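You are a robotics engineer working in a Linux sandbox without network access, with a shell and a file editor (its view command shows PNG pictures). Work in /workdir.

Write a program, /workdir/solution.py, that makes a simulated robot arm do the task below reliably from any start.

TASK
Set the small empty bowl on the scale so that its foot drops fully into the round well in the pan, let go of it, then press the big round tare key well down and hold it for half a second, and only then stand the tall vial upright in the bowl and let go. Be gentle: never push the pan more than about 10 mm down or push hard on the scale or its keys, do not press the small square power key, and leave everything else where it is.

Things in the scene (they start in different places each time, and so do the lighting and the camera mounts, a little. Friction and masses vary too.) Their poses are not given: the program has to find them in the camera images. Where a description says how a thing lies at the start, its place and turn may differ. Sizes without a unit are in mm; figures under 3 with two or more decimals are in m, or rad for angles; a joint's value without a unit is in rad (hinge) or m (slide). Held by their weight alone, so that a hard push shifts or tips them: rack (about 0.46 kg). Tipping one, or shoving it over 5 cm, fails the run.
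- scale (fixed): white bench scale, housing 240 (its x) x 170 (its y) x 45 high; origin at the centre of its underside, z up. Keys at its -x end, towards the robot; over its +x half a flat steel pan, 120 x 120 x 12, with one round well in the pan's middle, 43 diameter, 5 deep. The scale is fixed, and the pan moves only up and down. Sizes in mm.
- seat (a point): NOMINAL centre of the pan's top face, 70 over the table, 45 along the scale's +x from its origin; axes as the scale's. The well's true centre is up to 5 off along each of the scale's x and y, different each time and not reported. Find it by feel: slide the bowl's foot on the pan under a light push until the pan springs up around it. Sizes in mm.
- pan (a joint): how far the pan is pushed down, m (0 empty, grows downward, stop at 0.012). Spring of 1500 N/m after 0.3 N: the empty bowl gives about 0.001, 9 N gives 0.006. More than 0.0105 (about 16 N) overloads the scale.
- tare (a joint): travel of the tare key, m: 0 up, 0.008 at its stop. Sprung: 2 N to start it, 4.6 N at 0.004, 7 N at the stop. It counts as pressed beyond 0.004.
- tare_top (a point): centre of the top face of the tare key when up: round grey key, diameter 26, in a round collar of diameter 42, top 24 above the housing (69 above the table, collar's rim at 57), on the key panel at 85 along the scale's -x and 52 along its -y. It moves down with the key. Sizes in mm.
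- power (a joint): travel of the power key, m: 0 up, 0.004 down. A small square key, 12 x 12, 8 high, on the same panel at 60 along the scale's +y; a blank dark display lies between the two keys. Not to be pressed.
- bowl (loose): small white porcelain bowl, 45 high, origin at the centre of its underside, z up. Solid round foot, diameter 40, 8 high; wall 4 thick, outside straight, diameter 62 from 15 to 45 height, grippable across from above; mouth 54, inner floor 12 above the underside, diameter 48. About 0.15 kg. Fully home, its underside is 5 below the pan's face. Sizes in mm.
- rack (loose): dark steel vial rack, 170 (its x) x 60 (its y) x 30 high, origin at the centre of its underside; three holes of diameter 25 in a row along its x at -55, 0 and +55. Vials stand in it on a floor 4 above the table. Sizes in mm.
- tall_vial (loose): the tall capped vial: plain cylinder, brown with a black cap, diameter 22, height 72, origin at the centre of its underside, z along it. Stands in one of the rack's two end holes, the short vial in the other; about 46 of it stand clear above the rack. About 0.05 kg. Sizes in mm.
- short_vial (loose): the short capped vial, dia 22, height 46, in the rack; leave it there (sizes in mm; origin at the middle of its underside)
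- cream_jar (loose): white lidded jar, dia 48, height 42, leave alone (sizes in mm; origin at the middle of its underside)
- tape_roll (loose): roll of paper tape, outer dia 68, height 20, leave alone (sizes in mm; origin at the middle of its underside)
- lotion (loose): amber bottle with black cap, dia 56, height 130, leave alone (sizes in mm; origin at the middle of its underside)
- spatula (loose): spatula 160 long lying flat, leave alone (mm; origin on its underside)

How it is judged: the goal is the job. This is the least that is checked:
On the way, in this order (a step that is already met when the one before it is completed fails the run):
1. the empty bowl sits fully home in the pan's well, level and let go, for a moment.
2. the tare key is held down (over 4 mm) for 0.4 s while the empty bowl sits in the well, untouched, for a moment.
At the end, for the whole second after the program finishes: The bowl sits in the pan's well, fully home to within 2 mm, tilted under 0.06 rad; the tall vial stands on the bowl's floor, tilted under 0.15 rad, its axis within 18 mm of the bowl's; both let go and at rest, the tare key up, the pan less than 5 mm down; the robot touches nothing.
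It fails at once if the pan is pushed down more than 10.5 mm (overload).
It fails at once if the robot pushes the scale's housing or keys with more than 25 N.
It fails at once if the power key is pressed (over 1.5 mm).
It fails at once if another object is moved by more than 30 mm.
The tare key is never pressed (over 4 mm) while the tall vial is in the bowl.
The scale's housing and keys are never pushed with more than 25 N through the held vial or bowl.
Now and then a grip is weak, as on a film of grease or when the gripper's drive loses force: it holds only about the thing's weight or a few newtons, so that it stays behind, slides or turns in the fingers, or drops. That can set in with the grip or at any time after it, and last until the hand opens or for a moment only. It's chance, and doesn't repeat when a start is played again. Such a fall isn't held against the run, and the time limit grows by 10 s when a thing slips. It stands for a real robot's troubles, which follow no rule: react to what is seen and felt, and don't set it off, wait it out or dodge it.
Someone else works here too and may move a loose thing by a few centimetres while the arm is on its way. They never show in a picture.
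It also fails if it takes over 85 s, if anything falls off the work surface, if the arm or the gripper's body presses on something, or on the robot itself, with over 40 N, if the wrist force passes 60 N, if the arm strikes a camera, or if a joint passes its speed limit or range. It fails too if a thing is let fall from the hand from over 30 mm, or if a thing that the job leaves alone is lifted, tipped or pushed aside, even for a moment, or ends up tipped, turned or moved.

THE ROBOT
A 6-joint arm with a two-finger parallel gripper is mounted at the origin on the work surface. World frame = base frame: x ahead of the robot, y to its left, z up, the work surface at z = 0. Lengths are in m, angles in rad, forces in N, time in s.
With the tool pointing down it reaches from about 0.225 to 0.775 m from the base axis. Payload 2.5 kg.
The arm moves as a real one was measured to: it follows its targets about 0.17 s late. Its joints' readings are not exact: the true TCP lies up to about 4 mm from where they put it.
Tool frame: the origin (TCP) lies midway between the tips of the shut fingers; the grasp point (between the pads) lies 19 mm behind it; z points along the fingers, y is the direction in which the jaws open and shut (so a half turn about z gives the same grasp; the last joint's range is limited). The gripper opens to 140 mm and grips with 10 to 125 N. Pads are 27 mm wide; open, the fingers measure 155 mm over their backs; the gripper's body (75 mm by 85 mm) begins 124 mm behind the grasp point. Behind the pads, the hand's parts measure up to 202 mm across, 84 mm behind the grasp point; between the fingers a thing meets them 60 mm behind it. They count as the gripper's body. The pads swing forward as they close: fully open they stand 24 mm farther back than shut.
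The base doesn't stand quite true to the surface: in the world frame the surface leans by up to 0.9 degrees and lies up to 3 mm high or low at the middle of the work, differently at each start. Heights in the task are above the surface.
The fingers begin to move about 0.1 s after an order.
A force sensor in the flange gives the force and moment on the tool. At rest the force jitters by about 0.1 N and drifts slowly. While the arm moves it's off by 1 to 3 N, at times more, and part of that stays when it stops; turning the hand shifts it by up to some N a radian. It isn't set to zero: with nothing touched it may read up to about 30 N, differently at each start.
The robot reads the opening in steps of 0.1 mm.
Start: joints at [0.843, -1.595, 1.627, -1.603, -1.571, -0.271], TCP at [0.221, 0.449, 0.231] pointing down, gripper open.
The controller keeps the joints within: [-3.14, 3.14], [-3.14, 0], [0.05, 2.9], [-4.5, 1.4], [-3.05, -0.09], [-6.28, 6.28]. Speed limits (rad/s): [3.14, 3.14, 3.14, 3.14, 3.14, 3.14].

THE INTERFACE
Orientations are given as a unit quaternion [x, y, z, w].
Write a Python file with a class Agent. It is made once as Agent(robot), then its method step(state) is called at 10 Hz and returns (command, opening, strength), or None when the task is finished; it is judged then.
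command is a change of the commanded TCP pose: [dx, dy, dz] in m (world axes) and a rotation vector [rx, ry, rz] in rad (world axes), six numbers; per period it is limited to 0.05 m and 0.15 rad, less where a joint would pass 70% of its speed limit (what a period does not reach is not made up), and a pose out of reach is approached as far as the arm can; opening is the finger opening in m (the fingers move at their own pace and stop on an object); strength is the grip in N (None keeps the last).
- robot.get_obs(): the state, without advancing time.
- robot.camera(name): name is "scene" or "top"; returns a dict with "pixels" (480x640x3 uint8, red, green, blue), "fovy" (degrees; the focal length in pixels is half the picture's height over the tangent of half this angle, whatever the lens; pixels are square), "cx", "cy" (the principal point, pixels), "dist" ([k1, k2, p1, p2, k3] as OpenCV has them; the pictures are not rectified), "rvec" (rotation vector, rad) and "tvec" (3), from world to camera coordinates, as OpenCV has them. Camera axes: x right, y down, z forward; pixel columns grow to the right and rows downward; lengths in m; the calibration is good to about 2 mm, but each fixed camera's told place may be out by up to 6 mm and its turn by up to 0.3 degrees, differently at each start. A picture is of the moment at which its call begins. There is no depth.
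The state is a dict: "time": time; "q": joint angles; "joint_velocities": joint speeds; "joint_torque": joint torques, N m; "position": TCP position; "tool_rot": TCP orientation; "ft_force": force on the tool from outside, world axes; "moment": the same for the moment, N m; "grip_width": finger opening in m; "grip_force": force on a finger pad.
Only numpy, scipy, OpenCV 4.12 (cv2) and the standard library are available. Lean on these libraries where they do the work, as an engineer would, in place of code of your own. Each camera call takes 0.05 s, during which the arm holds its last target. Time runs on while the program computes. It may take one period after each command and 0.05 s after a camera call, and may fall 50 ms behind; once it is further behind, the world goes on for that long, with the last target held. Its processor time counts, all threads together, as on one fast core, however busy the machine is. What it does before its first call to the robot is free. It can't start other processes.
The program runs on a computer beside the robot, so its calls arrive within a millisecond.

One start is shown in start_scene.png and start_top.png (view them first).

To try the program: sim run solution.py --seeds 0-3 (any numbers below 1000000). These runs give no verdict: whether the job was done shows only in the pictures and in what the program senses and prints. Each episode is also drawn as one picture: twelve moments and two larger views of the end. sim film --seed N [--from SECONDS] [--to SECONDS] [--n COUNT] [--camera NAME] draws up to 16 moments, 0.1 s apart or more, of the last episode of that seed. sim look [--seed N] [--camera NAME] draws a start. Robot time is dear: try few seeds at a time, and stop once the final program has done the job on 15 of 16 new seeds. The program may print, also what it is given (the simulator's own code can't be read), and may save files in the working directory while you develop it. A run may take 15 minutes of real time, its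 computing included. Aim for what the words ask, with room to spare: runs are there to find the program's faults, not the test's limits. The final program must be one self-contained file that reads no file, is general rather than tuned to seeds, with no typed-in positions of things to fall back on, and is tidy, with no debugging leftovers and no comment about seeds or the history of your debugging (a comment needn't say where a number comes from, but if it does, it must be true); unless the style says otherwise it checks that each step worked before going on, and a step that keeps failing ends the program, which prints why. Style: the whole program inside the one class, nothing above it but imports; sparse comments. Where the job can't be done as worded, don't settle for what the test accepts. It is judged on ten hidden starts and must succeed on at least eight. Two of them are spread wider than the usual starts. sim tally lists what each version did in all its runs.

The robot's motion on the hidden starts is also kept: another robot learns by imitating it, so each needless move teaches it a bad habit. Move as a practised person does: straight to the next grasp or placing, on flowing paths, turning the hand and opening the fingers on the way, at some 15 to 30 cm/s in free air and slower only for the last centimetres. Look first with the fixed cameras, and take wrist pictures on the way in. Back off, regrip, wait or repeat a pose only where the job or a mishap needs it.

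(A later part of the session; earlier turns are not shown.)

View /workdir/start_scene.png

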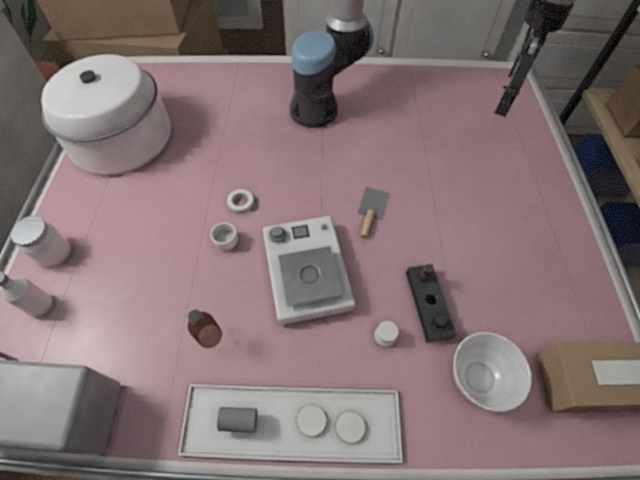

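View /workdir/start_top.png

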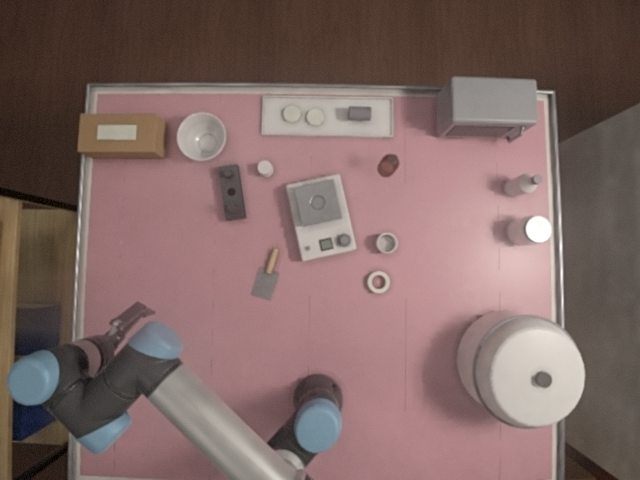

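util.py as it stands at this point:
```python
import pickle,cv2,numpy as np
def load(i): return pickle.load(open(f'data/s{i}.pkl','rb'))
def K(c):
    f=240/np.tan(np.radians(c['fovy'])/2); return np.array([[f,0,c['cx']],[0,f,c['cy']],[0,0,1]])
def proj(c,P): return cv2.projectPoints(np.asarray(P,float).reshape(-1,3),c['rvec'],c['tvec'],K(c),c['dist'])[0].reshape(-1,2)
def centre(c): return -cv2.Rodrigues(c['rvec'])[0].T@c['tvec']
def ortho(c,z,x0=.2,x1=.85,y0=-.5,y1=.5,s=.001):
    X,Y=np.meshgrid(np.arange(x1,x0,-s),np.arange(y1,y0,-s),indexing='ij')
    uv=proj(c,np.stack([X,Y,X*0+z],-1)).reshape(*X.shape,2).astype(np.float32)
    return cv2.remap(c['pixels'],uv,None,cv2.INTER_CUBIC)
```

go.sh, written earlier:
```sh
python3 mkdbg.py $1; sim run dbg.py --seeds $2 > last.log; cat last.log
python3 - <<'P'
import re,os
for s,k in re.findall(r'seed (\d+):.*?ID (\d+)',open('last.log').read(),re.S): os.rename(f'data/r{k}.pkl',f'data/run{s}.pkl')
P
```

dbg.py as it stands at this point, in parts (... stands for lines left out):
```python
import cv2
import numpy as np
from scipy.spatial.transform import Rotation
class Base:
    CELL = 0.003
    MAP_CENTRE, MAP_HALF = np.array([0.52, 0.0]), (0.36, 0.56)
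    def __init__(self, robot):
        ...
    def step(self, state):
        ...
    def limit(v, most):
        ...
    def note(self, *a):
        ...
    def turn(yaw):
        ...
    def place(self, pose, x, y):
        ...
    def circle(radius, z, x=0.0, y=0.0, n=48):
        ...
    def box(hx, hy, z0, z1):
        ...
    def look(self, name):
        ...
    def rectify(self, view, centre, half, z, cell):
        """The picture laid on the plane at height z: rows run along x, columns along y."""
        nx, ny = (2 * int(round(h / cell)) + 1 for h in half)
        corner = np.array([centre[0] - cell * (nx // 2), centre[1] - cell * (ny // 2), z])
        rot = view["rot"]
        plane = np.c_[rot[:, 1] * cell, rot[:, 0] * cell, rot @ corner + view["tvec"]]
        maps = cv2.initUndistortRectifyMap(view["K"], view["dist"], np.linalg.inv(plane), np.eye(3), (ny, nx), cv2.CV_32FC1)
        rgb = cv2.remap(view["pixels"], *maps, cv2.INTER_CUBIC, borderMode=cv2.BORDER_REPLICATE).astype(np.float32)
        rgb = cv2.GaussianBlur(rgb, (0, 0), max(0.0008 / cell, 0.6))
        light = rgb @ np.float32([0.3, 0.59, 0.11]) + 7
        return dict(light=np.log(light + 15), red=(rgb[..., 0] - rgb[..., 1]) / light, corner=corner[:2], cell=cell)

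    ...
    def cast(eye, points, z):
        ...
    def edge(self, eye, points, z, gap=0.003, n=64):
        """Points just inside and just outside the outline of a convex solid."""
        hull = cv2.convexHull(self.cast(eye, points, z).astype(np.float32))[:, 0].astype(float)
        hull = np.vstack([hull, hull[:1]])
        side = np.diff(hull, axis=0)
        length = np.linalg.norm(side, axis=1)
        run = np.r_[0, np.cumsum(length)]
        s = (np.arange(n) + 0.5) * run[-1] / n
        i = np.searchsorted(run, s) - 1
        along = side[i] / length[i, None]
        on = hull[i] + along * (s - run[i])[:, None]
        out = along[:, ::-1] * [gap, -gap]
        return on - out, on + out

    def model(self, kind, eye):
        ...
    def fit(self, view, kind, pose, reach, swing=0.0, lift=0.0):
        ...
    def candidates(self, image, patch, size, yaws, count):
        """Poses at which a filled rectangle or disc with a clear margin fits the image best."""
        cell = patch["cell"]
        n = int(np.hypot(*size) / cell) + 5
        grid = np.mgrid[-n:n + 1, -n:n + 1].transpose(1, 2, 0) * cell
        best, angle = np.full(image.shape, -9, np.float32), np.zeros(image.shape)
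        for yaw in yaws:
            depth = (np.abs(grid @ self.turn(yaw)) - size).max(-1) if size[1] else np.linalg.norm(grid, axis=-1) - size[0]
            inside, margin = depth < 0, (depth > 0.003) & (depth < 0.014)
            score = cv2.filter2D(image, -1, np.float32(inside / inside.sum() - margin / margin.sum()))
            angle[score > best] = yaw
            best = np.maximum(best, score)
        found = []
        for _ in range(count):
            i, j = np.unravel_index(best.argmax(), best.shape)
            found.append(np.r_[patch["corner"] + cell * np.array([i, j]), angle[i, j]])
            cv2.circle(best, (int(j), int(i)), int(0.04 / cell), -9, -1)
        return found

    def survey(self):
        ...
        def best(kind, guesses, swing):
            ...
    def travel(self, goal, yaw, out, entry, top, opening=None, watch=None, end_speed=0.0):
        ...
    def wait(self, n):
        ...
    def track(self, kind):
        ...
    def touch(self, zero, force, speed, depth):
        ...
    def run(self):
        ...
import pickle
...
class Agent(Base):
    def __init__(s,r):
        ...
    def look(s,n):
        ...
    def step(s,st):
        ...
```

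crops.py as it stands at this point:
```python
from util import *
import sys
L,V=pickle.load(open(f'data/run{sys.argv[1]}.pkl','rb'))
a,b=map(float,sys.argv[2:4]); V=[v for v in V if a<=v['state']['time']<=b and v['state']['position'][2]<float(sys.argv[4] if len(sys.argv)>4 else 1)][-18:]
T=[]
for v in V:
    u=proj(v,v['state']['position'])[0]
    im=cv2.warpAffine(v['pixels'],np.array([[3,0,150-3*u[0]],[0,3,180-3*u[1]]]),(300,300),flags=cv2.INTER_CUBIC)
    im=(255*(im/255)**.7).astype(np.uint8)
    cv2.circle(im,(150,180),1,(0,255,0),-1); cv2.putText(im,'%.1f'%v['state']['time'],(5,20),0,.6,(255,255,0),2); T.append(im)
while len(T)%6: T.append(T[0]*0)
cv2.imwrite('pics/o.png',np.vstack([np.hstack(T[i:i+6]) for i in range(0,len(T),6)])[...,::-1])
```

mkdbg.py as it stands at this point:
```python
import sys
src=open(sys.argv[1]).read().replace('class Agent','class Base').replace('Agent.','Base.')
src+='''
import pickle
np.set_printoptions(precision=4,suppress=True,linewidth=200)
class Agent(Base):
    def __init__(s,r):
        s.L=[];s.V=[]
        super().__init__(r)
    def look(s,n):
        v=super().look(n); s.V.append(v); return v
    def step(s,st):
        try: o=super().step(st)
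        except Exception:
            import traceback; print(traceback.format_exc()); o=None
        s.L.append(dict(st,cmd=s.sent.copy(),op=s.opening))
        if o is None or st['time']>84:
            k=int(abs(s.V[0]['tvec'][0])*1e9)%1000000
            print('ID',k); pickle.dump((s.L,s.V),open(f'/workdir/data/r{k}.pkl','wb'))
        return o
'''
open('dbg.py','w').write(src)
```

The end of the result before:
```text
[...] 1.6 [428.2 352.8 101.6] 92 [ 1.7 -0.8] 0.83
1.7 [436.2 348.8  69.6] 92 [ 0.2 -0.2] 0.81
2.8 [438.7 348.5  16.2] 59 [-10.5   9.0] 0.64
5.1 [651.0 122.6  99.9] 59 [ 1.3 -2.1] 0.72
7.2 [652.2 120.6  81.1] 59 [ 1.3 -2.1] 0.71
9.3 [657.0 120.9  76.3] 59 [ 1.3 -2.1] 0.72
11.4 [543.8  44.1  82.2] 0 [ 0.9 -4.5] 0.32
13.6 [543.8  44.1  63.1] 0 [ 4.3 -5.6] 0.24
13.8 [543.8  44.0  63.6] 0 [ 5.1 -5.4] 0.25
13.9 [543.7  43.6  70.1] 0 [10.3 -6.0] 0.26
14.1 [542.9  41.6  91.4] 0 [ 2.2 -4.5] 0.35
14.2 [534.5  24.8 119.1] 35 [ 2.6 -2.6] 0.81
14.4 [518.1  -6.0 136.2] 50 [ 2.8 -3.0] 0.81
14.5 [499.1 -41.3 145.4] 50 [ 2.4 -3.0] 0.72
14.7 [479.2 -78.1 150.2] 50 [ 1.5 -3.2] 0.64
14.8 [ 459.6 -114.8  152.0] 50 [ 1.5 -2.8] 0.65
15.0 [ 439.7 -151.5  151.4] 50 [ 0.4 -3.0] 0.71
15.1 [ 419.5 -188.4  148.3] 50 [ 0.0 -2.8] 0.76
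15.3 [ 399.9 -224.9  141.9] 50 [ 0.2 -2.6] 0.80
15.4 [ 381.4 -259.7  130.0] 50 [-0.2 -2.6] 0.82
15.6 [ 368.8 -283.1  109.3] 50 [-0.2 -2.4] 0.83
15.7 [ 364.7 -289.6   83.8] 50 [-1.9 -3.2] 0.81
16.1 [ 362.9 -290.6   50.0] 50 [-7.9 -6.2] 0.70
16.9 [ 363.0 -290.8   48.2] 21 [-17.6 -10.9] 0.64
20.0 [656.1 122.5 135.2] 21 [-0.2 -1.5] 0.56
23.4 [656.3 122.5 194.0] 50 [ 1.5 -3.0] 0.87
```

```bash
cd /workdir; cat > solution.py <<'E'
from collections import deque

import cv2
import numpy as np
from scipy.spatial.distance import cdist
from scipy.spatial.transform import Rotation


class Agent:
    """Seats the bowl in the scale's well, tares, then stands the tall vial in the bowl.

    Poses of things are kept as the scene camera sees them; self.bias, measured on the
    fingers on the way in, takes them to the robot's own coordinates.
    """

    MAP_CENTRE, MAP_HALF = (0.52, 0.0), (0.36, 0.6)
    SPEED, CREEP = 0.28, 0.022
    PAN, KEY, FLOOR = 0.070, 0.069, 0.076
    BOWL_GRIP, VIAL_GRIP = 0.015, 0.044
    TRIES = 4

    class Mishap(Exception):
        pass

    class Failure(Exception):
        pass

    def __init__(self, robot):
        cv2.setNumThreads(1)
        self.robot = robot
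        self.job = self.run()
        self.opening, self.strength = 0.14, 30.0
        self.target = self.held = None
        self.velocity = np.zeros(3)
        self.wrenches = deque(maxlen=6)
        self.ground = 0.0

    def step(self, state):
        if self.target is None:
            self.target, self.sent = np.array(state["position"]), np.array(state["position"])
            self.rot = self.sent_rot = Rotation.from_quat(state["tool_rot"])
        self.state, self.position = state, np.array(state["position"])
        # Sideways force is read from the moment, which is far less noisy.
        self.wrenches.append(np.array([-state["moment"][1] / 0.3, state["moment"][0] / 0.3, state["ft_force"][2]]))
        try:
            next(self.job)
        except StopIteration:
            return None
        except self.Failure as why:
            self.say(f"giving up: {why}")
            return None
        move = self.limit(self.target - self.sent, 0.049)
        spin = self.limit((self.rot * self.sent_rot.inv()).as_rotvec(), 0.145)
        self.sent = self.sent + move
        self.sent_rot = Rotation.from_rotvec(spin) * self.sent_rot
        return np.r_[move, spin], self.opening, self.strength

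    def say(self, text):
        print(f"{self.state['time']:5.1f} s  {text}")

    # ---- the job

    def run(self):
        self.survey()
        yield from self.insist("seating the bowl", self.move_bowl, self.find_bowl)
        yield from self.insist("pressing the tare key", self.tare, self.leave_key)
        yield from self.insist("placing the vial", self.move_vial, self.find_vial)
        self.say("done")

    def insist(self, name, attempt, recover):
        for tries in range(self.TRIES):
            try:
                if tries:
                    yield from recover()
                yield from attempt()
                return
            except self.Mishap as why:
                self.say(f"{name}: {why}")
        yield from self.stand_back()
        raise self.Failure(f"{name} failed {self.TRIES} times")

    def move_bowl(self):
        yield from self.pick("bowl", self.BOWL_GRIP, 0.045, 0.062)
        yield from self.seat()
        yield from self.release(0.08)
        yield from self.travel(self.over_key(), self.rot, self.target[2] + 0.045, self.KEY + 0.02,
                               opening=0.0, end=self.CREEP, skip="scale")
        self.check_bowl()

    def seat(self):
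        rot = self.facing(self.well)
        ahead = rot.apply([1, 0, 0])[:2]
        # Land a little short of the well, so that dropping into it is plain to feel.
        landing = self.well - 0.005 * ahead
        z = self.PAN + self.BOWL_GRIP
        yield from self.travel(np.r_[landing - self.bias, z + 0.024], rot, self.target[2] + 0.02, z + 0.035,
                               end=self.CREEP, skip="pan")
        for _ in range(2):
            self.target[2] -= 0.1 * self.CREEP
            yield
        self.target[:2] = landing - self.bowl_offset(self.position[2] - self.BOWL_GRIP)
        zero = yield from self.touch(z - 0.016)
        face = yield from self.lean(zero, 4.0)
        centre = self.well - self.bowl_offset(self.PAN - 0.0025)
        sunk = yield from self.slide(zero, centre)
        floor = yield from self.lean(zero, 3.0, yielding=True)
        self.say(f"bowl {'dropped' if sunk else 'caught'} {1000 * (face - floor):.1f} mm, "
                 f"{1000 * np.linalg.norm(self.position[:2] - centre):.1f} mm from the well as seen")
        if face - floor < 0.0033:
            yield from self.feel_walls(zero)

    def slide(self, zero, centre):
        """Slide through the expected centre, then spiral out, until the pan springs up or a wall is met."""
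        start = self.target[:2].copy()
        way = centre - start
        angle = np.linspace(0, 6 * np.pi, 200)
        heading = np.arctan2(way[1], way[0]) + angle
        spiral = centre + (0.0018 + 0.0022 * angle / (2 * np.pi))[:, None] * np.c_[np.cos(heading), np.sin(heading)]
        path = np.vstack([start, centre, spiral])
        run = self.arc_length(path)
        push = (self.wrenches[-1] - zero)[2]
        for s in np.arange(0.0009, run[-1], 0.0009):
            self.target[:2] = [np.interp(s, run, c) for c in path.T]
            yield
            self.check_grip()
            force = self.wrenches[-1] - zero
            sunk = force[2] < push - 1.8
            if sunk or np.linalg.norm(force[:2]) > 5.5:
                self.target[:2] = self.position[:2] if not sunk else (self.position[:2] + self.target[:2]) / 2
                return sunk
            push += 0.15 * (force[2] - push)
            self.target[2] += 0.00008 * (push - 4.0)
        raise self.Mishap("the well was not found")

    def feel_walls(self, zero):
        """Without a clear drop, the foot is in the well only if a wall stops it on both sides."""
        way = (self.wrenches[-1] - zero)[:2]
        way = way / np.linalg.norm(way)
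        walls = []
        for sign in (1, -1):
            for _ in range(10):
                self.target[:2] += sign * 0.0007 * way
                yield
                if -sign * (self.wrenches[-1] - zero)[:2] @ way > 4.0:
                    break
            else:
                raise self.Mishap("the foot is not in the well")
            walls.append(self.position[:2])
            self.target[:2] = self.position[:2]
        self.target[:2] = np.mean(walls, axis=0)
        yield from self.lean(zero, 3.0, yielding=True)

    def check_bowl(self):
        pose, score = self.fit(self.look("scene"), "bowl on pan", np.r_[self.well, 0], 0.012, lift=self.PAN - 0.006)
        miss = np.linalg.norm(pose[:2] - self.well)
        self.say(f"bowl let go {1000 * miss:.1f} mm from the well's centre, match {score:.2f}")
        if score < 0.15 or miss > 0.005:
            raise self.Mishap("the bowl does not sit in the well")
        self.seated = True

    def over_key(self):
        return np.r_[self.place(self.scale, -0.085, -0.052) - self.bias, self.KEY + 0.012]

    def tare(self):
        zero = yield from self.touch(self.KEY - 0.012)
        first, guesses = self.position[2], []
        for _ in range(6):
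            push = (self.wrenches[-1] - zero)[2]
            if push > 11:
                break
            guesses.append(self.position[2] + (push - 2.0) / 640)
            top = np.clip(np.mean(guesses), first, first + 0.1 * self.CREEP + 0.0005)
            self.target[2] = max(top - 0.0066, self.target[2] - 0.1 * self.CREEP)
            yield
        pushes = []
        for _ in range(6):
            pushes.append((self.wrenches[-1] - zero)[2])
            if pushes[-1] > 11:
                self.target[2] = self.position[2] + 0.0003
            yield
        if not guesses or top - self.position[2] < 0.005 or np.median(pushes) < 4.0:
            raise self.Mishap("the key did not go down")
        self.ground = top - self.KEY
        self.say(f"tare key held {1000 * (top - self.position[2]):.1f} mm down with {np.median(pushes):.1f} N")

    def leave_key(self):
        self.target = self.over_key()
        yield from self.wait(8)

    def move_vial(self):
        yield from self.pick("rack", self.ground + 0.004 + self.VIAL_GRIP, self.ground + 0.076, 0.022)
        z = self.ground + self.FLOOR + self.VIAL_GRIP
        yield from self.travel(np.r_[self.well - self.well_bias, z + 0.02], self.facing(self.well),
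                               self.target[2] + 0.042, z + 0.06, end=self.CREEP, skip="pan")
        yield from self.touch(z - 0.012)
        self.target[2] = self.position[2]
        yield from self.release(0.048)
        yield from self.stand_back()
        self.look("scene")

    def find_bowl(self):
        yield from self.stand_back()
        for _ in range(5):
            self.look("scene"), self.look("top")
            yield from self.wait(3)
        raise self.Failure("lost")

    find_vial = find_bowl

    # ---- skills

    def pick(self, kind, z, top, width):
        def spot():
            pose = getattr(self, kind)
            return self.place(pose, self.tall_end if kind == "rack" else 0, 0) - self.bias

        def watch():
            if self.position[2] > top + 0.012:
                view = self.look("scene")
                if np.linalg.norm(self.position[:2] - spot()) > 0.025:
                    self.calibrate(view)
                self.track(view, kind)
            return spot()

        opening, arrived = width + 0.028, False
        self.biases = []
        while not arrived:
            goal = np.r_[spot(), z]
            leave = self.target[2] + 0.02 if self.target[2] < top + 0.02 else 0
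            arrived = yield from self.travel(goal, self.free_turn(goal, opening, kind), leave, top + 0.025,
                                             opening=opening, watch=watch, skip=kind)
        yield from self.wait(2)
        yield from self.grip(width)

    def grip(self, width):
        self.opening = 0.0
        for _ in range(8):
            before = self.state["grip_width"]
            yield
            if self.state["grip_width"] < width + 0.003 and (self.state["grip_force"] > 5 or before - self.state["grip_width"] < 0.001):
                break
        if not -0.007 < self.state["grip_width"] - width < 0.004:
            raise self.Mishap("the fingers missed it")
        self.held = width
        self.say(f"gripped at {1000 * self.state['grip_width']:.1f} mm")

    def check_grip(self):
        if self.held and self.state["grip_width"] < self.held - 0.009:
            self.held = None
            raise self.Mishap("it slipped out of the fingers")

    def release(self, opening):
        self.held, self.opening = None, opening
        yield from self.wait(2)

    def touch(self, lowest):
        """Creep down until something pushes back; returns the force reading in free air."""
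        zero = np.mean(list(self.wrenches)[-3:], axis=0)
        while (self.wrenches[-1] - zero)[2] < 1.4:
            if self.position[2] < lowest + 0.0005:
                raise self.Mishap("nothing was felt where it should be")
            zero += 0.25 * (self.wrenches[-3] - zero)
            self.target[2] = max(self.target[2] - 0.1 * self.CREEP, lowest)
            yield
            self.check_grip()
        return zero

    def lean(self, zero, push, yielding=False):
        """Push the sprung pan with the given force; returns the height at which the push would end."""
        start = self.position[2]
        for n in range(25):
            force = self.wrenches[-1] - zero
            if n > 1 and abs(force[2] - push) < 0.8 and abs(self.target[2] - self.position[2]) < 0.001:
                return self.position[2] + force[2] / 1500
            if self.position[2] < start - 0.011:
                break
            self.target[2] = self.position[2] + (force[2] - push) / 1500 - 0.0003 - 0.0015 * (force[2] < 0.8)
            if yielding and np.linalg.norm(force[:2]) > 1.5:
                self.target[:2] += self.limit(0.00008 * force[:2], 0.0004)
            yield
            self.check_grip()
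        raise self.Mishap("the pan does not push back as it should")

    def stand_back(self):
        if self.held:
            yield from self.release(self.held + 0.02)
        back = self.target[:2] * (1 - 0.08 / np.linalg.norm(self.target[:2]))
        z = max(self.target[2] + 0.02, 0.2)
        yield from self.travel(np.r_[back, z], self.rot, min(self.target[2] + 0.045, z), z, skip="all")
        yield from self.wait(2)

    @staticmethod
    def wait(steps):
        for _ in range(steps):
            yield

    # ---- paths

    def travel(self, goal, rot, leave, enter, opening=None, watch=None, end=0.0, skip=None):
        """Rise to `leave`, arch over what is in the way, and come straight down from `enter`.

        Returns False, still moving, if the watched goal has jumped and needs a new path.
        """
        opening = self.opening if opening is None else opening
        start_rot, spin = self.rot, (rot * self.rot.inv()).as_rotvec()
        path = self.plan(goal, spin, leave, enter, opening, skip)
        run = self.arc_length(path)
        bend = np.linalg.norm(np.diff(np.diff(path, axis=0) / np.diff(run)[:, None], axis=0), axis=1)
        most = np.r_[self.SPEED, np.sqrt(1.2 * (run[2:] - run[:-2]) / 2 / (bend + 1e-6)), end].clip(0.08, self.SPEED)
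        most[1:-1] = np.minimum(most[1:-1], 0.9 * (run[-2] - run[1]) / (1.5 * np.linalg.norm(spin) + 1e-6)).clip(0.03)
        s, speed, last = 0.0, np.linalg.norm(self.velocity), self.state["time"] - 0.1
        shift, wanted = np.zeros(2), np.zeros(2)
        while s < run[-1]:
            dt, last = min(self.state["time"] - last, 0.15), self.state["time"]
            if watch and run[-1] - s < 0.3:
                wanted = watch() - goal[:2]
                if np.linalg.norm(wanted - shift) > 0.012:
                    return False
            shift += self.limit(wanted - shift, 0.004)
            ahead = np.sqrt(most ** 2 + 2 * 0.5 * np.abs(run - s))[1:-1].min()
            speed = min(speed + 0.7 * dt, self.SPEED, ahead, np.sqrt(end ** 2 + 2 * 0.25 * (run[-1] - s)))
            s = min(s + speed * dt, run[-1])
            point = np.array([np.interp(s, run, c) for c in path.T]) + np.r_[shift, 0]
            self.velocity, self.target = (point - self.target) / dt, point
            self.rot = Rotation.from_rotvec(spin * self.ease((s - run[1]) / (run[-2] - run[1]))) * start_rot
            if s > run[1] and self.position[2] > min(leave - 0.012, path[1, 2]):
                self.opening = opening
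            yield
            try:
                self.check_grip()
            except self.Mishap:
                self.velocity = np.zeros(3)
                raise
        self.velocity, self.opening = np.zeros(3), opening
        return True

    def plan(self, goal, spin, leave, enter, opening, skip):
        a = np.r_[self.target[:2], max(leave, self.target[2] + 1e-4)]
        b = np.r_[goal[:2], max(enter, goal[2] + 1e-4)]
        span = np.linalg.norm(b - a)
        t = np.linspace(0, 1, 41)[:, None]
        hand = self.hand_points(max(opening, self.state["grip_width"]) if not self.held else self.held)
        obstacles = self.obstacles(skip)
        obstacles = obstacles[cdist(obstacles[:, :2], (a + t * (b - a))[:, :2]).min(1) < 0.15]
        top = b[2] + min(0.04, span / 4)
        for _ in range(10):
            if self.velocity.any() and leave < self.target[2]:
                first = a + self.velocity * min(0.25, span / 3 / np.linalg.norm(self.velocity))
            elif leave > self.target[2] or top > a[2]:
                first = np.r_[a[:2], max(top, a[2] + min(0.03, span / 4))]
            else:
                first = a + np.r_[(b - a)[:2] / 3, 0]
            arch = (1 - t) ** 3 * a + 3 * t * (1 - t) ** 2 * first + 3 * t ** 2 * (1 - t) * np.r_[b[:2], top] + t ** 3 * b
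            run = self.arc_length(arch)
            rots = Rotation.from_rotvec(self.ease(run / run[-1])[:, None] * spin) * self.rot
            gaps = np.array([self.clearance(p + rots[i].apply(hand), obstacles) for i, p in enumerate(arch) if i % 2 == 0])
            low = np.flatnonzero(gaps < np.minimum(0.022, np.r_[[gaps[0]] * 3, [1] * 15, [gaps[-1]] * 3] - 0.002))
            if not len(low):
                break
            a[2] += 0.012 * (low[0] < 6 and not self.velocity.any())
            b[2] += 0.012 * (low[-1] > 14)
            top += 0.014
        return np.vstack([self.target, arch, goal])

    def free_turn(self, goal, opening, skip):
        """The hand's turn nearest to facing the scene camera that leaves the fingers room."""
        hand, obstacles = self.hand_points(opening), self.obstacles(skip)
        obstacles = obstacles[np.linalg.norm(obstacles[:, :2] - goal[:2], axis=1) < 0.18]
        turns = np.radians(np.arange(-90, 91, 10))
        rots = [self.facing(goal, a) for a in turns]
        room = np.array([self.clearance(goal + r.apply(hand), obstacles) for r in rots])
        return rots[np.argmax(np.minimum(room, 0.02) - 0.004 * np.abs(turns))]

    def facing(self, point, extra=0.0):
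        """Pointing down, with the jaws across the scene camera's line of sight."""
        x, y = self.eye[:2] - point[:2]
        return Rotation.from_euler("xz", [np.pi, np.arctan2(y, x) + extra])

    def obstacles(self, skip):
        """What stands on the table, as upright cylinders: rows of x, y, radius, height."""
        def discs(pose, xs, ys, radius, height):
            return [[*(self.place(pose, x, y) - self.bias), radius, height] for x in xs for y in ys]

        if skip == "all":
            return self.clutter[-1:]
        found = discs(self.scale, np.linspace(-0.11, 0.11, 17), np.linspace(-0.075, 0.075, 11), 0.012, 0.046)
        if skip != "scale":
            found += discs(self.scale, [-0.085], [-0.052], 0.021, self.KEY)
        found += discs(self.scale, np.linspace(-0.005, 0.095, 6), np.linspace(-0.05, 0.05, 6), 0.018, self.PAN)
        if self.seated:
            found.append([*(self.well - self.bias), 0.031, 0.11])
        found += discs(self.rack, np.linspace(-0.055, 0.055, 5), [0], 0.036, 0.03)
        found += discs(self.rack, [-self.tall_end], [0], 0.011, 0.05)
        if skip != "rack" and self.held != 0.022:
            found += discs(self.rack, [self.tall_end], [0], 0.011, 0.076)
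        return np.vstack([found, self.clutter])

    @staticmethod
    def clearance(points, obstacles):
        if not len(obstacles):
            return 1.0
        side = cdist(points[:, :2], obstacles[:, :2]) - obstacles[:, 2]
        above = points[:, 2:] - obstacles[:, 3]
        return np.where(above > 0, np.hypot(side.clip(0), above), side).min()

    def hand_solids(self, opening):
        """Two pads, two linkages and the body, each as the corners of a convex solid in the tool frame."""
        half, back = opening / 2, 0.024 * (opening / 0.14) ** 2.4
        pads = [self.box(0.0135, 0.00375, -back - 0.065, -back) + [0, s * (half + 0.00375), 0] for s in (-1, 1)]
        outline = ((half, back + 0.07), (half + 0.027, back + 0.066), (half + 0.031, back + 0.079), (0.065, 0.165), (0.008, 0.16))
        links = [np.array([[x, s * y, -z] for x in (-0.017, 0.017) for y, z in outline]) for s in (-1, 1)]
        return pads + links + [np.vstack([self.circle(0.038, -0.155, n=10), self.circle(0.05, -0.38, n=10)])]

    def hand_points(self, opening):
        solids = self.hand_solids(opening)
        points = [p[1::2] for p in solids[:2]] + [p[[1, 3, 6, 8]] for p in solids[2:4]] + [solids[4][:10:2]]
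        if self.held:
            points.append(self.circle(self.held / 2, self.BOWL_GRIP if self.held > 0.04 else self.VIAL_GRIP, n=8))
        return np.vstack(points)

    # ---- finding things

    def survey(self):
        views = self.start_views = [self.look("top"), self.look("scene")]
        self.eye = views[1]["eye"]
        maps = [self.rectify(v, self.MAP_CENTRE, self.MAP_HALF, 0.035, 0.004) for v in views]
        red = [m["red"] / np.median(m["red"]) for m in maps]
        dark = [np.clip((np.median(m["light"]) - m["light"]) / 0.4, 0, 1) for m in maps]
        top, grey = maps[0], np.clip(1.5 - 2 * red[0], 0, 1)

        def best(kind, image, size, yaws, count):
            swing = 0.12 * (len(yaws) > 1)
            fits = [[self.fit(v, kind, guess, 0.018, swing) for v in views]
                    for guess in self.candidates(image, top, size, yaws, count)]
            (above, one), (aslant, two) = max(fits, key=lambda f: f[0][1] + f[1][1])
            if one + two < 0.55:
                raise self.Failure(f"the {kind} is not to be seen")
            self.match[kind] = two
            return above, aslant

        self.match = {}
        scale = best("scale", grey, (0.12, 0.085), np.arange(-1.4, 1.41, 0.2), 1)
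        rack = best("rack", (grey + dark[0]) / 2, (0.085, 0.03), np.arange(-1.5, 1.6, 0.2), 2)
        bowl = best("bowl", grey, (0.032, 0), [0], 7)
        well = [self.fit(v, "well", np.r_[self.place(p, 0.045, 0), 0], 0.009)[0][:2] for v, p in zip(views, scale)]
        self.scale, self.rack, self.bowl, self.well = scale[1], rack[1], bowl[1], well[1]
        self.bias = self.well_bias = (well[1] - well[0]) / 2
        self.seated = False
        self.tall_end = max((-0.055, 0.055), key=lambda end: sum(self.brown(v, p, end) for v, p in zip(views, rack)))

        cells = top["corner"] + top["cell"] * np.indices(grey.shape).transpose(1, 2, 0)
        taken = (grey > 0.6) | (red[0] > 1.35)
        for pose, size in ((scale[0], (0.135, 0.1)), (rack[0], (0.105, 0.05)), (bowl[0], (0.044, 0.044))):
            taken &= (np.abs((cells - pose[:2]) @ self.turn(pose[2])) > size).any(-1)
        taken = cv2.morphologyEx(taken.astype(np.uint8), cv2.MORPH_OPEN, np.ones((3, 3)))
        _, labels, stats, _ = cv2.connectedComponentsWithStats(taken)
        height = np.where(stats[:, cv2.CC_STAT_AREA] * top["cell"] ** 2 > 0.012, 0.09, 0.043)[labels]
        rows = np.dstack([cells + self.bias, np.full(grey.shape, 0.005), height])[::2, ::2][taken[::2, ::2] > 0]
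        amber = sum(d * np.clip((r - 0.9) * 3, 0, 1) for d, r in zip(dark, red))
        lotion = self.candidates(amber, top, (0.028, 0), [0], 1)[0]
        self.clutter = np.vstack([rows, [*lotion[:2], 0.036, 0.13]])

    def brown(self, view, rack, end):
        """How much brown glass shows just above one of the rack's end holes."""
        spot = self.cast(view["eye"], np.r_[self.place(rack, end, 0), 0.038][None], 0.03)[0]
        return self.rectify(view, spot, (0.006, 0.006), 0.03, 0.001)["red"].mean()

    def track(self, view, kind):
        """Follow a thing that someone may have moved."""
        old = getattr(self, kind)
        swing = 0.08 * (kind == "rack")
        pose, score = self.fit(view, kind, old, 0.006, swing)
        if score < 0.75 * self.match[kind]:
            far, far_score = self.fit(view, kind, old, 0.06, 4 * swing, coarse=True)
            if far_score > score + 0.08:
                pose, score = far, far_score
        moved = np.linalg.norm(self.place(pose, 0.055 * bool(swing), 0) - self.place(old, 0.055 * bool(swing), 0))
        if score > 0.65 * self.match[kind] and moved > 0.003:
            self.say(f"the {kind} has moved by {1000 * moved:.0f} mm, match {score:.2f}")
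            setattr(self, kind, pose)

    def calibrate(self, view):
        state = view["state"]
        if abs(state["grip_width"] - self.opening) < 0.003:
            tcp = np.array(state["position"])
            pose, score = self.fit(view, "pads", np.r_[tcp[:2] + self.bias, 0], 0.012, lift=tcp[2])
            if score > 0.4:
                self.biases.append(pose[:2] - tcp[:2])
                if len(self.biases) > 1:
                    self.bias = np.median(self.biases[-5:], axis=0)

    def bowl_offset(self, lift):
        """Where the held bowl is seen, less the TCP."""
        view = self.look("scene")
        tcp = np.array(view["state"]["position"])
        pose, score = self.fit(view, "bowl on pan", np.r_[tcp[:2] + self.bias, 0], 0.014, lift=lift)
        self.well_bias = pose[:2] - tcp[:2]
        return self.well_bias

    def candidates(self, image, patch, size, yaws, count):
        """Poses at which a filled rectangle or disc with a clear margin fits the image best."""
        cell = patch["cell"]
        n = int(np.hypot(*size) / cell) + 5
        grid = np.mgrid[-n:n + 1, -n:n + 1].transpose(1, 2, 0) * cell
        best, angle = np.full(image.shape, -9, np.float32), np.zeros(image.shape)
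        for yaw in yaws:
            depth = (np.abs(grid @ self.turn(yaw)) - size).max(-1) if size[1] else np.linalg.norm(grid, axis=-1) - size[0]
            inside, margin = depth < 0, (depth > 0.003) & (depth < 0.014)
            score = cv2.filter2D(np.float32(image), -1, np.float32(inside / inside.sum() - margin / margin.sum()))
            angle[score > best] = yaw
            best = np.maximum(best, score)
        found = []
        for _ in range(count):
            i, j = np.unravel_index(best.argmax(), best.shape)
            found.append(np.r_[patch["corner"] + cell * np.array([i, j]), angle[i, j]])
            cv2.circle(best, (int(j), int(i)), int(0.04 / cell), -9, -1)
        return found

    def fit(self, view, kind, pose, reach, swing=0.0, lift=0.0, coarse=False):
        """The pose near the given one at which a thing's edges match the picture best, and the match."""
        pose = np.array(pose, float)
        eye = np.r_[self.turn(-pose[2]) @ (view["eye"][:2] - pose[:2]), view["eye"][2] - lift]
        z, cues = self.model(kind, eye, view["state"])
        half = max(np.linalg.norm(c[1], axis=1).max() for c in cues) + reach + 0.015
        patch = self.rectify(view, pose[:2], (half, half), z + lift, 0.0015 if half > 0.08 else 0.001)
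        if kind != "pads":
            self.hide_hand(view, patch, z + lift)
        step = np.array([0.005, 0.005, 0.08] if coarse else [0.003, 0.003, 0.04])
        counts = np.ceil(np.array([reach, reach, swing]) / step)
        for level in range(5):
            grid = np.meshgrid(*(np.arange(-n, n + 1) * s for n, s in zip(counts, step)), indexing="ij")
            poses = pose + np.stack(grid, -1).reshape(-1, 3)
            at = np.float32((poses[:, :2] - patch["corner"]) / patch["cell"])
            turn = np.float32(np.c_[np.cos(poses[:, 2]), np.sin(poses[:, 2])] / patch["cell"])
            total, seen, count = 0, 0, 0
            for channel, high, low, contrast in cues:
                every = 3 if coarse and level == 0 else 1
                x, y = np.float32(np.vstack([high[::every], low[::every]])).T
                values = cv2.remap(patch[channel], at[:, 1:] + turn @ [y, x], at[:, :1] + turn @ [x, -y], cv2.INTER_LINEAR)
                votes = np.tanh(np.subtract(*np.hsplit(values, 2)) / contrast)
                total = total + np.nansum(votes, axis=1) / votes.shape[1]
                seen = seen + np.isfinite(votes).mean(1)
            score = total / np.maximum(seen, 0.6 * len(cues))
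            pose = poses[np.argmax(score)]
            step, counts = step / 2, np.minimum(counts, 2 - (swing > 0 and level > 0))
        return pose, float(score.max())

    def model(self, kind, eye, state):
        """A thing's reference height and its cues: (channel, higher points, lower points, contrast)."""
        def rings(z, *radii):
            return (self.circle(r, z)[:, :2] for r in radii)

        if kind == "scale":
            z = 0.045
            inner, outer = self.edge(eye, self.box(0.12, 0.085, 0, z), z, 0.004, 96)
            key_in, key_out = self.edge(eye, self.circle(0.021, 0.052) + [-0.085, -0.052, 0], z, n=24)
            return z, [("red", outer, inner, 0.2), ("light", key_out, key_in, 0.3)]
        if kind == "well":
            ring, inner, outer = rings(self.PAN, 0.0207, 0.0167, 0.0247)
            return self.PAN, [("light", inner, ring, 0.1), ("light", outer, ring, 0.1)]
        if kind == "rack":
            z = 0.03
            inner, outer = self.edge(eye, self.box(0.085, 0.03, 0, z), z, n=96)
            hole_in, hole_out = self.edge(eye, self.circle(0.0125, z), z, n=32)
            return z, [("red", outer, inner, 0.3), ("light", outer, inner, 0.6), ("light", hole_out, hole_in, 0.4)]
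        if kind == "pads":
            cues = []
            for pad in self.hand_solids(state["grip_width"])[:2]:
                pad = Rotation.from_quat(state["tool_rot"]).apply(pad)
                inner, outer = self.edge(eye, pad, 0, n=48)
                root, tip = self.cast(eye, np.array([pad[::2].mean(0), pad[1::2].mean(0)]), 0)
                free = (inner - root) @ (tip - root) > 0.35 * np.sum((tip - root) ** 2)
                cues.append(("light", outer[free], inner[free], 0.6))
            return 0, cues
        z = 0.045
        solid = np.vstack([self.circle(0.031, z), self.circle(0.031, 0.015), self.circle(0.02, 0)])
        inner, outer = self.edge(eye, solid, z)
        rim, mouth, beyond = rings(z, 0.029, 0.024, 0.034)
        outline = ("red", outer, inner, 0.2) if kind == "bowl" else ("yellow", inner, outer, 0.04)
        return z, [outline, ("light", rim, mouth, 0.25), ("light", rim, beyond, 0.25)]

    # ---- pictures

    def look(self, name):
        state = self.robot.get_obs()
        cam = self.robot.camera(name)
        f = cam["pixels"].shape[0] / 2 / np.tan(np.radians(cam["fovy"]) / 2)
        rot = cv2.Rodrigues(np.asarray(cam["rvec"], float))[0]
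        return dict(cam, rot=rot, eye=-rot.T @ cam["tvec"], state=state,
                    K=np.array([[f, 0, cam["cx"]], [0, f, cam["cy"]], [0, 0, 1]]))

    @staticmethod
    def rectify(view, centre, half, z, cell):
        """The picture laid on the plane at height z: rows run along x, columns along y."""
        nx, ny = (2 * int(round(h / cell)) + 1 for h in half)
        corner = np.array([centre[0] - cell * (nx // 2), centre[1] - cell * (ny // 2), z])
        rot = view["rot"]
        plane = np.c_[rot[:, 1] * cell, rot[:, 0] * cell, rot @ corner + view["tvec"]]
        maps = cv2.initUndistortRectifyMap(view["K"], view["dist"], np.linalg.inv(plane), np.eye(3), (ny, nx), cv2.CV_32FC1)
        rgb = np.float32(cv2.remap(view["pixels"], *maps, cv2.INTER_CUBIC, borderMode=cv2.BORDER_REPLICATE))
        r, g, b = cv2.split(cv2.GaussianBlur(rgb, (0, 0), max(0.0008 / cell, 0.6)))
        light = 0.3 * r + 0.59 * g + 0.11 * b + 7
        return dict(light=np.log(light + 15), red=(r - g) / light, yellow=(g - b) / light, corner=corner[:2], cell=cell)

    def hide_hand(self, view, patch, z):
        state = view["state"]
        rot, mask = Rotation.from_quat(state["tool_rot"]), np.zeros(patch["light"].shape, np.uint8)
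        for solid in self.hand_solids(state["grip_width"]):
            shade = self.cast(view["eye"], rot.apply(solid) + state["position"], z) + getattr(self, "bias", 0)
            cv2.fillConvexPoly(mask, cv2.convexHull(np.int32((shade - patch["corner"])[:, ::-1] / patch["cell"])), 1)
        for channel in ("light", "red", "yellow"):
            patch[channel][mask > 0] = np.nan

    def edge(self, eye, points, z, gap=0.003, n=64):
        """Points just inside and just outside the outline of a convex solid."""
        hull = cv2.convexHull(np.float32(self.cast(eye, points, z)))[:, 0].astype(float)
        hull = np.vstack([hull, hull[:1]])
        run = self.arc_length(hull)
        s = (np.arange(n) + 0.5) * run[-1] / n
        i = np.searchsorted(run, s) - 1
        along = (hull[i + 1] - hull[i]) / (run[i + 1] - run[i])[:, None]
        on, out = hull[i] + along * (s - run[i])[:, None], along[:, ::-1] * [gap, -gap]
        return on - out, on + out

    # ---- geometry

    @staticmethod
    def cast(eye, points, z):
        """Where the rays from the eye through the points meet the plane at height z."""
        return eye[:2] + (points[:, :2] - eye[:2]) * ((z - eye[2]) / (points[:, 2:] - eye[2]))

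    @staticmethod
    def turn(yaw):
        return np.array([[np.cos(yaw), -np.sin(yaw)], [np.sin(yaw), np.cos(yaw)]])

    def place(self, pose, x, y):
        return pose[:2] + self.turn(pose[2]) @ [x, y]

    @staticmethod
    def circle(radius, z, n=48):
        a = np.linspace(0, 2 * np.pi, n, endpoint=False)
        return np.c_[radius * np.cos(a), radius * np.sin(a), np.full(n, z)]

    @staticmethod
    def box(half_x, half_y, low, high):
        return np.array([[x, y, z] for x in (-half_x, half_x) for y in (-half_y, half_y) for z in (low, high)])

    @staticmethod
    def arc_length(path):
        return np.r_[0, np.cumsum(np.linalg.norm(np.diff(path, axis=0), axis=1) + 1e-9)]

    @staticmethod
    def ease(u):
        u = np.clip(u / 0.9, 0, 1)
        return u * u * (3 - 2 * u)

    @staticmethod
    def limit(v, most):
        return v * min(1.0, most / (np.linalg.norm(v) + 1e-12))
E
sed -i "s/v=super().look(n); s.V.append(v)/v=super().look(n); v['name']=n; s.V.append(v)/" mkdbg.py
cat > t7.py <<'E'
from util import *
import solution,time,sys
from scipy.spatial.transform import Rotation as Ro
class R:
    def __init__(s,d): s.d=d
    def get_obs(s): return s.d['state']
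    def camera(s,n): return s.d[n][0]
np.set_printoptions(precision=2,suppress=True,linewidth=200)
T=[]
for i in range(28):
    d=load(i); a=solution.Agent(R(d)); t=time.time(); a.state=d['state']; a.survey(); t=time.time()-t
    g=np.r_[a.bowl[:2]-a.bias,.015]; r=a.free_turn(g,.09,'bowl'); c=a.clearance(g+r.apply(a.hand_points(.09)),a.obstacles('bowl'))
    g2=np.r_[a.place(a.rack,a.tall_end,0)-a.bias,.048]; r2=a.free_turn(g2,.05,'rack'); c2=a.clearance(g2+r2.apply(a.hand_points(.05)),a.obstacles('rack'))
    print(i,'%.2f'%t,np.array(list(a.match.values())),np.array([a.brown(a.start_views[1],a.rack,e) for e in (a.tall_end,-a.tall_end)]),np.degrees([(r*a.facing(g).inv()).as_rotvec()[2],(r2*a.facing(g2).inv()).as_rotvec()[2]]),np.array([c,c2])*1e3)
    o=ortho(d['top'][0],.035,.25,.85,-.5,.5,.0025).copy(); px=lambda q:tuple(int(round(k)) for k in (([.85,.5]-q[:2])/.0025)[::-1])
    for q in a.obstacles(None): cv2.circle(o,px(q),int(q[2]/.0025) if q[3]>.1 or q[3]==.076 else 0,(0,255,0) if q[3]>.075 else (0,0,255),1)
    for gg,rr,w in((g,r,.09),(g2,r2,.05)):
        for q in gg+rr.apply(a.hand_points(w)[:16]): cv2.circle(o,px(q),1,(255,255,0),-1)
    T.append(o)
cv2.imwrite('pics/o.png',np.vstack([np.hstack(T[i*4:i*4+4]) for i in range(7)])[...,::-1])
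E
OMP_NUM_THREADS=1 python3 t7.py
```

View /workdir/pics/o.png

```text
0 0.19 [0.68 0.44 0.42] [0.16 0.04] [0. 0.] [163.4   20.03]
1 0.17 [0.64 0.5  0.48] [0.33 0.01] [0. 0.] [120.27  20.03]
2 0.17 [0.64 0.51 0.51] [0.36 0.03] [0. 0.] [72.12 20.03]
3 0.17 [0.66 0.51 0.47] [0.29 0.04] [10.  0.] [24.58 20.03]
4 0.19 [0.52 0.47 0.57] [0.25 0.09] [0. 0.] [126.5   20.03]
5 0.19 [0.71 0.47 0.55] [0.31 0.01] [0. 0.] [115.29  20.03]
6 0.17 [0.54 0.45 0.55] [0.28 0.12] [0. 0.] [88.51 20.03]
7 0.18 [0.7  0.37 0.52] [0.3 0.1] [0. 0.] [50.96 20.03]
8 0.19 [0.5  0.37 0.47] [0.23 0.1 ] [0. 0.] [66.7  20.03]
9 0.19 [0.66 0.53 0.56] [0.35 0.02] [0. 0.] [88.15 20.03]
10 0.19 [0.62 0.39 0.46] [0.23 0.12] [0. 0.] [102.45  20.03]
11 0.19 [0.5  0.52 0.44] [0.36 0.04] [0. 0.] [169.04  20.03]
12 0.18 [0.62 0.31 0.48] [0.23 0.04] [0. 0.] [190.06  20.03]
13 0.19 [0.71 0.51 0.52] [0.33 0.02] [0. 0.] [97.22 20.03]
14 0.19 [0.65 0.36 0.44] [0.25 0.13] [0. 0.] [38.04 20.03]
15 0.18 [0.68 0.51 0.49] [0.28 0.03] [-10.   0.] [20.61 20.03]
16 0.18 [0.68 0.51 0.52] [0.31 0.02] [0. 0.] [161.08  20.03]
17 0.18 [0.68 0.49 0.54] [0.36 0.03] [0. 0.] [58.9  20.03]
18 0.19 [0.55 0.48 0.54] [0.29 0.06] [0. 0.] [68.34 20.03]
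19 0.18 [0.72 0.5  0.51] [0.34 0.03] [0. 0.] [42.25 20.03]
20 0.18 [0.56 0.51 0.51] [0.3  0.02] [0. 0.] [105.13  20.03]
21 0.19 [0.69 0.5  0.47] [0.3  0.04] [10.  0.] [23.39 20.03]
22 0.19 [0.65 0.41 0.51] [0.26 0.08] [0. 0.] [74.55 20.03]
23 0.19 [0.66 0.37 0.58] [0.28 0.11] [0. 0.] [22.8  20.03]
24 0.20 [0.63 0.53 0.55] [0.34 0.03] [0. 0.] [55.99 20.03]
25 0.18 [0.67 0.5  0.51] [0.3  0.03] [0. 0.] [103.27  20.03]
26 0.18 [0.51 0.54 0.54] [0.28 0.01] [0. 0.] [122.8   20.03]
27 0.19 [0.6  0.49 0.52] [0.3  0.02] [0. 0.] [144.27  20.03]
```

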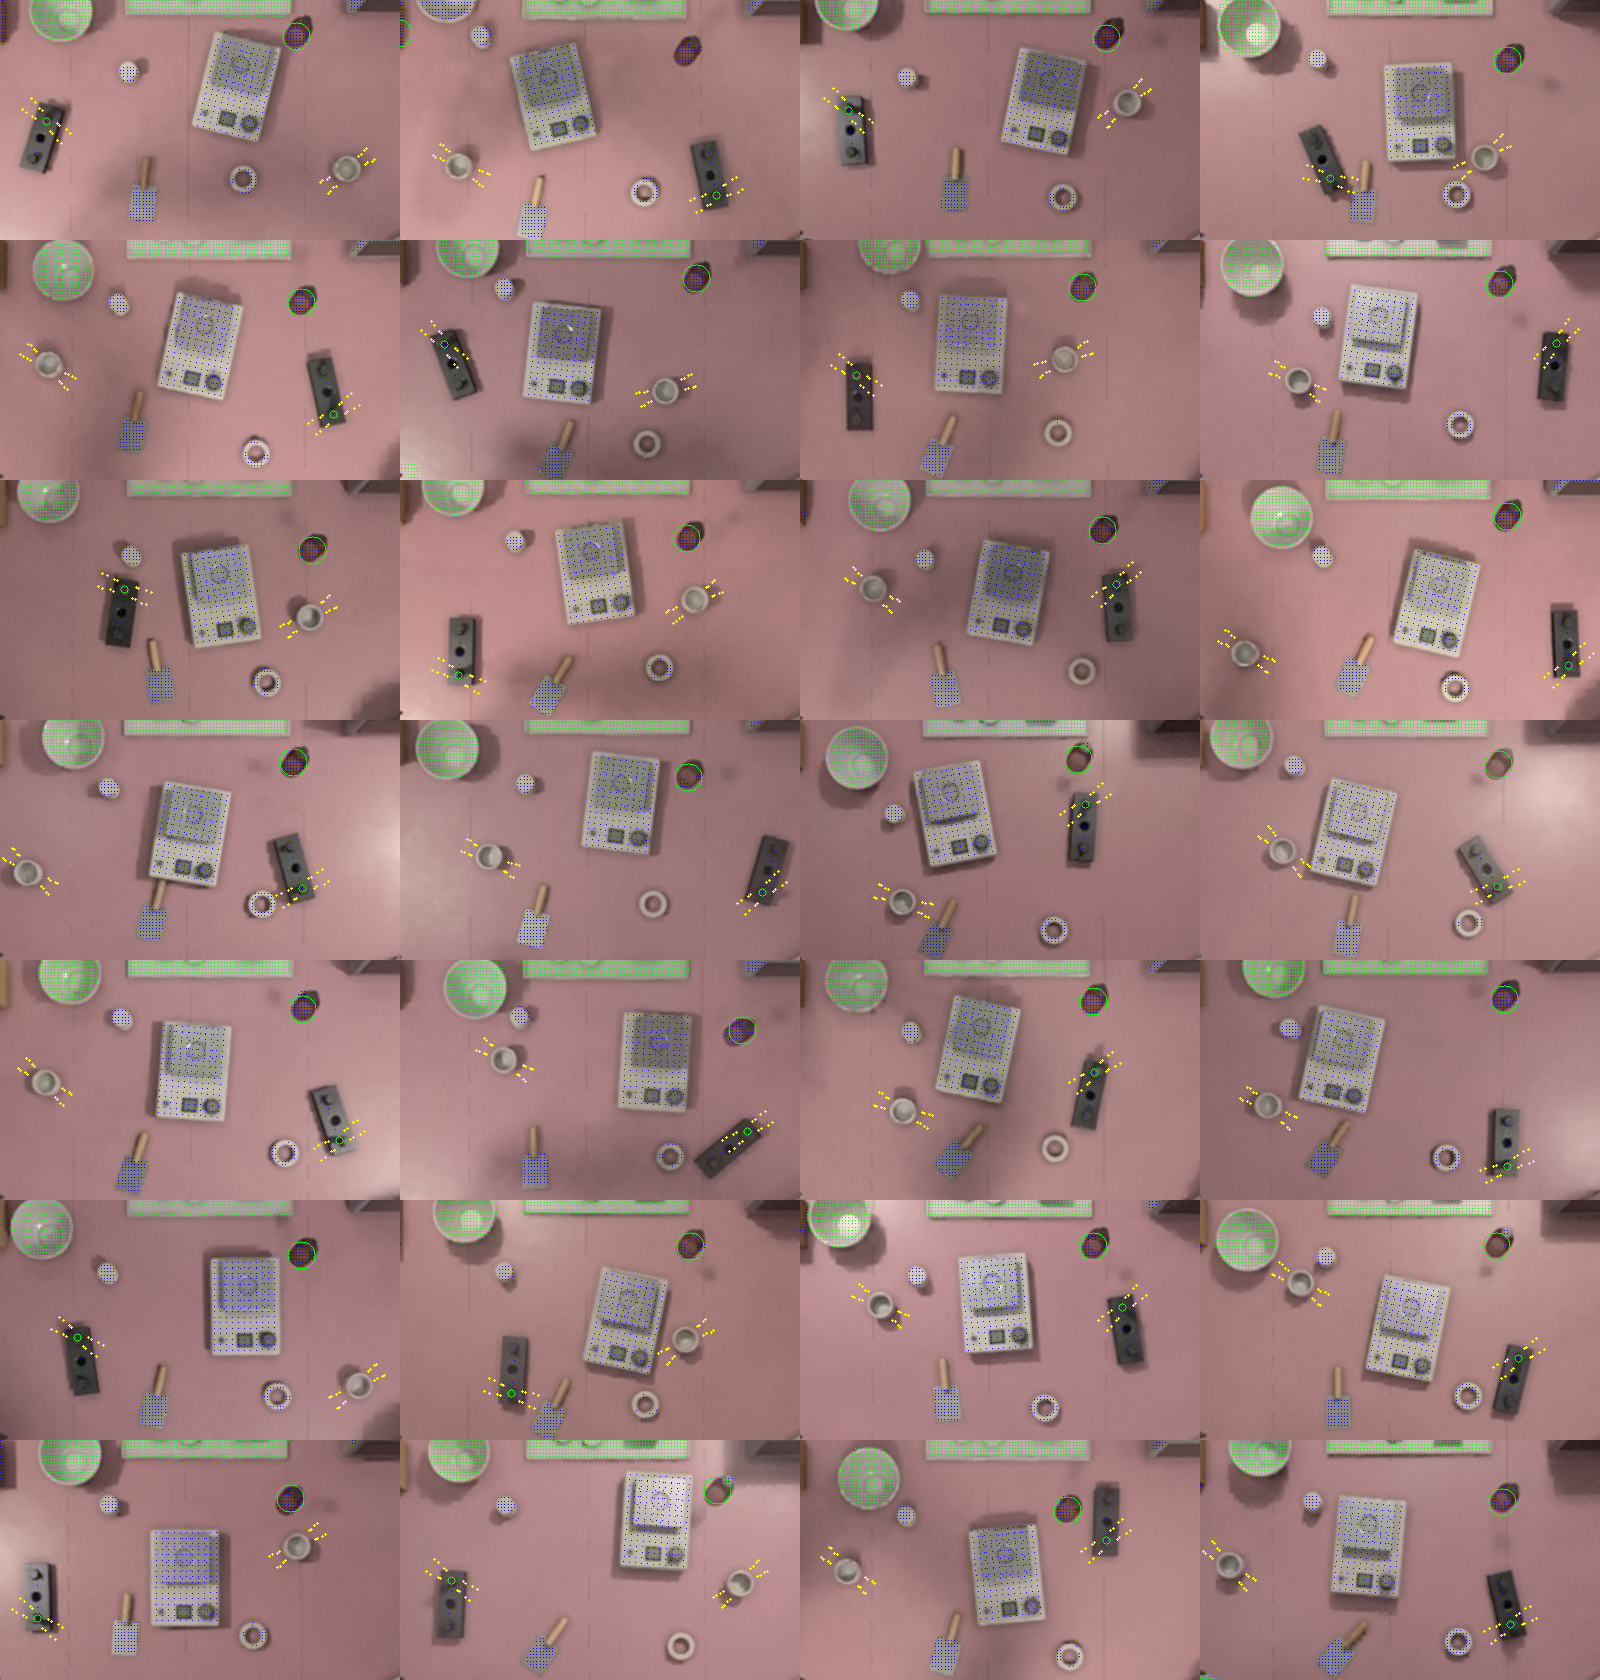

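```bash
cd /workdir; python3 - <<'E'
s=open('solution.py').read()
s=s.replace('taken = (grey > 0.6) | (red[0] > 1.35)','taken = (grey > 0.6) | (red[0] > 1.35) | (top["yellow"] > np.median(top["yellow"]) + 0.1)')
s=s.replace('cv2.MORPH_OPEN, np.ones((3, 3)))','cv2.MORPH_OPEN, np.ones((2, 2)))')
s=s.replace('''        height = np.where(stats[:, cv2.CC_STAT_AREA] * top["cell"] ** 2 > 0.012, 0.09, 0.043)[labels]
''','''        bulky = (stats[:, cv2.CC_STAT_AREA] * top["cell"] ** 2 > 0.012)[labels] & (taken > 0)
        height = np.where(bulky, 0.09, 0.043)
''')
s=s.replace('''        amber = sum(d * np.clip((r - 0.9) * 3, 0, 1) for d, r in zip(dark, red))
''','''        amber = sum(d * np.clip((r - 0.9) * 3, 0, 1) * (m["yellow"] < 0.2) for d, r, m in zip(dark, red, maps)) * ~bulky
''')
open('solution.py','w').write(s)
E
sed -i "s/np.array(\[c,c2\])\*1e3)/np.array([c,c2])*1e3,a.clutter[-1,:2])/" t7.py; OMP_NUM_THREADS=1 python3 t7.py | awk '{print $1,$(NF-1),$NF}' | xargs; sh go.sh solution.py 2-5
```

```text
0 0.76 -0.24] 1 0.73 -0.22] 2 0.76 -0.26] 3 0.7 -0.27] 4 0.7 -0.25] 5 0.76 -0.24] 6 -0.2 ] 7 0.74 -0.25] 8 0.68 -0.28] 9 0.7 -0.22] 10 0.72 -0.26] 11 0.76 -0.27] 12 0.74 -0.23] 13 0.71 -0.22] 14 -0.2 ] 15 0.74 -0.24] 16 0.73 -0.26] 17 0.68 -0.36] 18 0.75 -0.23] 19 0.75 -0.26] 20 0.71 -0.25] 21 0.74 -0.22] 22 0.74 -0.23] 23 0.74 -0.24] 24 0.7 -0.22] 25 0.72 -0.29] 26 0.68 -0.17] 27 0.7 -0.26]
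seed 2: ran (23.2 s, 0.15 s of it while the program computed)
  peaks (forces smoothed over 0.04 s; joint_speed as a share of its limit): {'wrist_N': 6.63, 'joint_speed': 0.47}; upsets: ['bowl was moved 19 mm at 3.2 s']
  printed:
      3.2 s  the bowl has moved by 18 mm, match 0.52
      5.0 s  gripped at 61.3 mm
      8.9 s  bowl dropped 5.1 mm, 0.4 mm from the well as seen
     10.7 s  bowl let go 0.5 mm from the well's centre, match 0.44
     12.7 s  tare key held 6.3 mm down with 6.2 N
     14.8 s  the rack has moved by 3 mm, match 0.46
     15.0 s  the rack has moved by 4 mm, match 0.54
     16.1 s  gripped at 20.5 mm
     21.9 s  done
    ID 947127
seed 3: ran (21.57 s, 0.17 s of it while the program computed)
  peaks (forces smoothed over 0.04 s; joint_speed as a share of its limit): {'wrist_N': 6.38, 'joint_speed': 0.42}; upsets: ['bowl was moved 25 mm at 2.2 s']
  printed:
      2.3 s  the bowl has moved by 25 mm, match 0.49
      4.3 s  gripped at 59.1 mm
      9.1 s  bowl dropped 5.1 mm, 2.3 mm from the well as seen
     10.8 s  bowl let go 0.6 mm from the well's centre, match 0.57
     13.0 s  tare key held 6.3 mm down with 6.2 N
     15.5 s  gripped at 20.2 mm
     20.2 s  done
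    ID 42738
seed 4: ran (21.7 s, 0.15 s of it while the program computed)
  peaks (forces smoothed over 0.04 s; joint_speed as a share of its limit): {'wrist_N': 6.55, 'joint_speed': 0.4}
  printed:
      4.0 s  gripped at 60.5 mm
      9.1 s  bowl dropped 4.1 mm, 0.1 mm from the well as seen
     10.8 s  bowl let go 0.3 mm from the well's centre, match 0.42
     12.6 s  tare key held 6.3 mm down with 6.2 N
     15.2 s  gripped at 20.4 mm
     20.4 s  done
    ID 494100
seed 5: ran (21.37 s, 0.17 s of it while the program computed)
  peaks (forces smoothed over 0.04 s; joint_speed as a share of its limit): {'wrist_N': 7.06, 'joint_speed': 0.4}
  printed:
      4.0 s  gripped at 61.4 mm
      8.4 s  bowl dropped 5.7 mm, 0.4 mm from the well as seen
     10.1 s  bowl let go 1.5 mm from the well's centre, match 0.72
     12.2 s  tare key held 6.3 mm down with 5.9 N
     14.9 s  gripped at 20.5 mm
     20.0 s  done
    ID 304567
seed 2 drawn, picture: /workdir/pics/film_34_2.png
seed 3 drawn, picture: /workdir/pics/film_34_3.png
seed 4 drawn, picture: /workdir/pics/film_34_4.png
seed 5 drawn, picture: /workdir/pics/film_34_5.png
4 run
```

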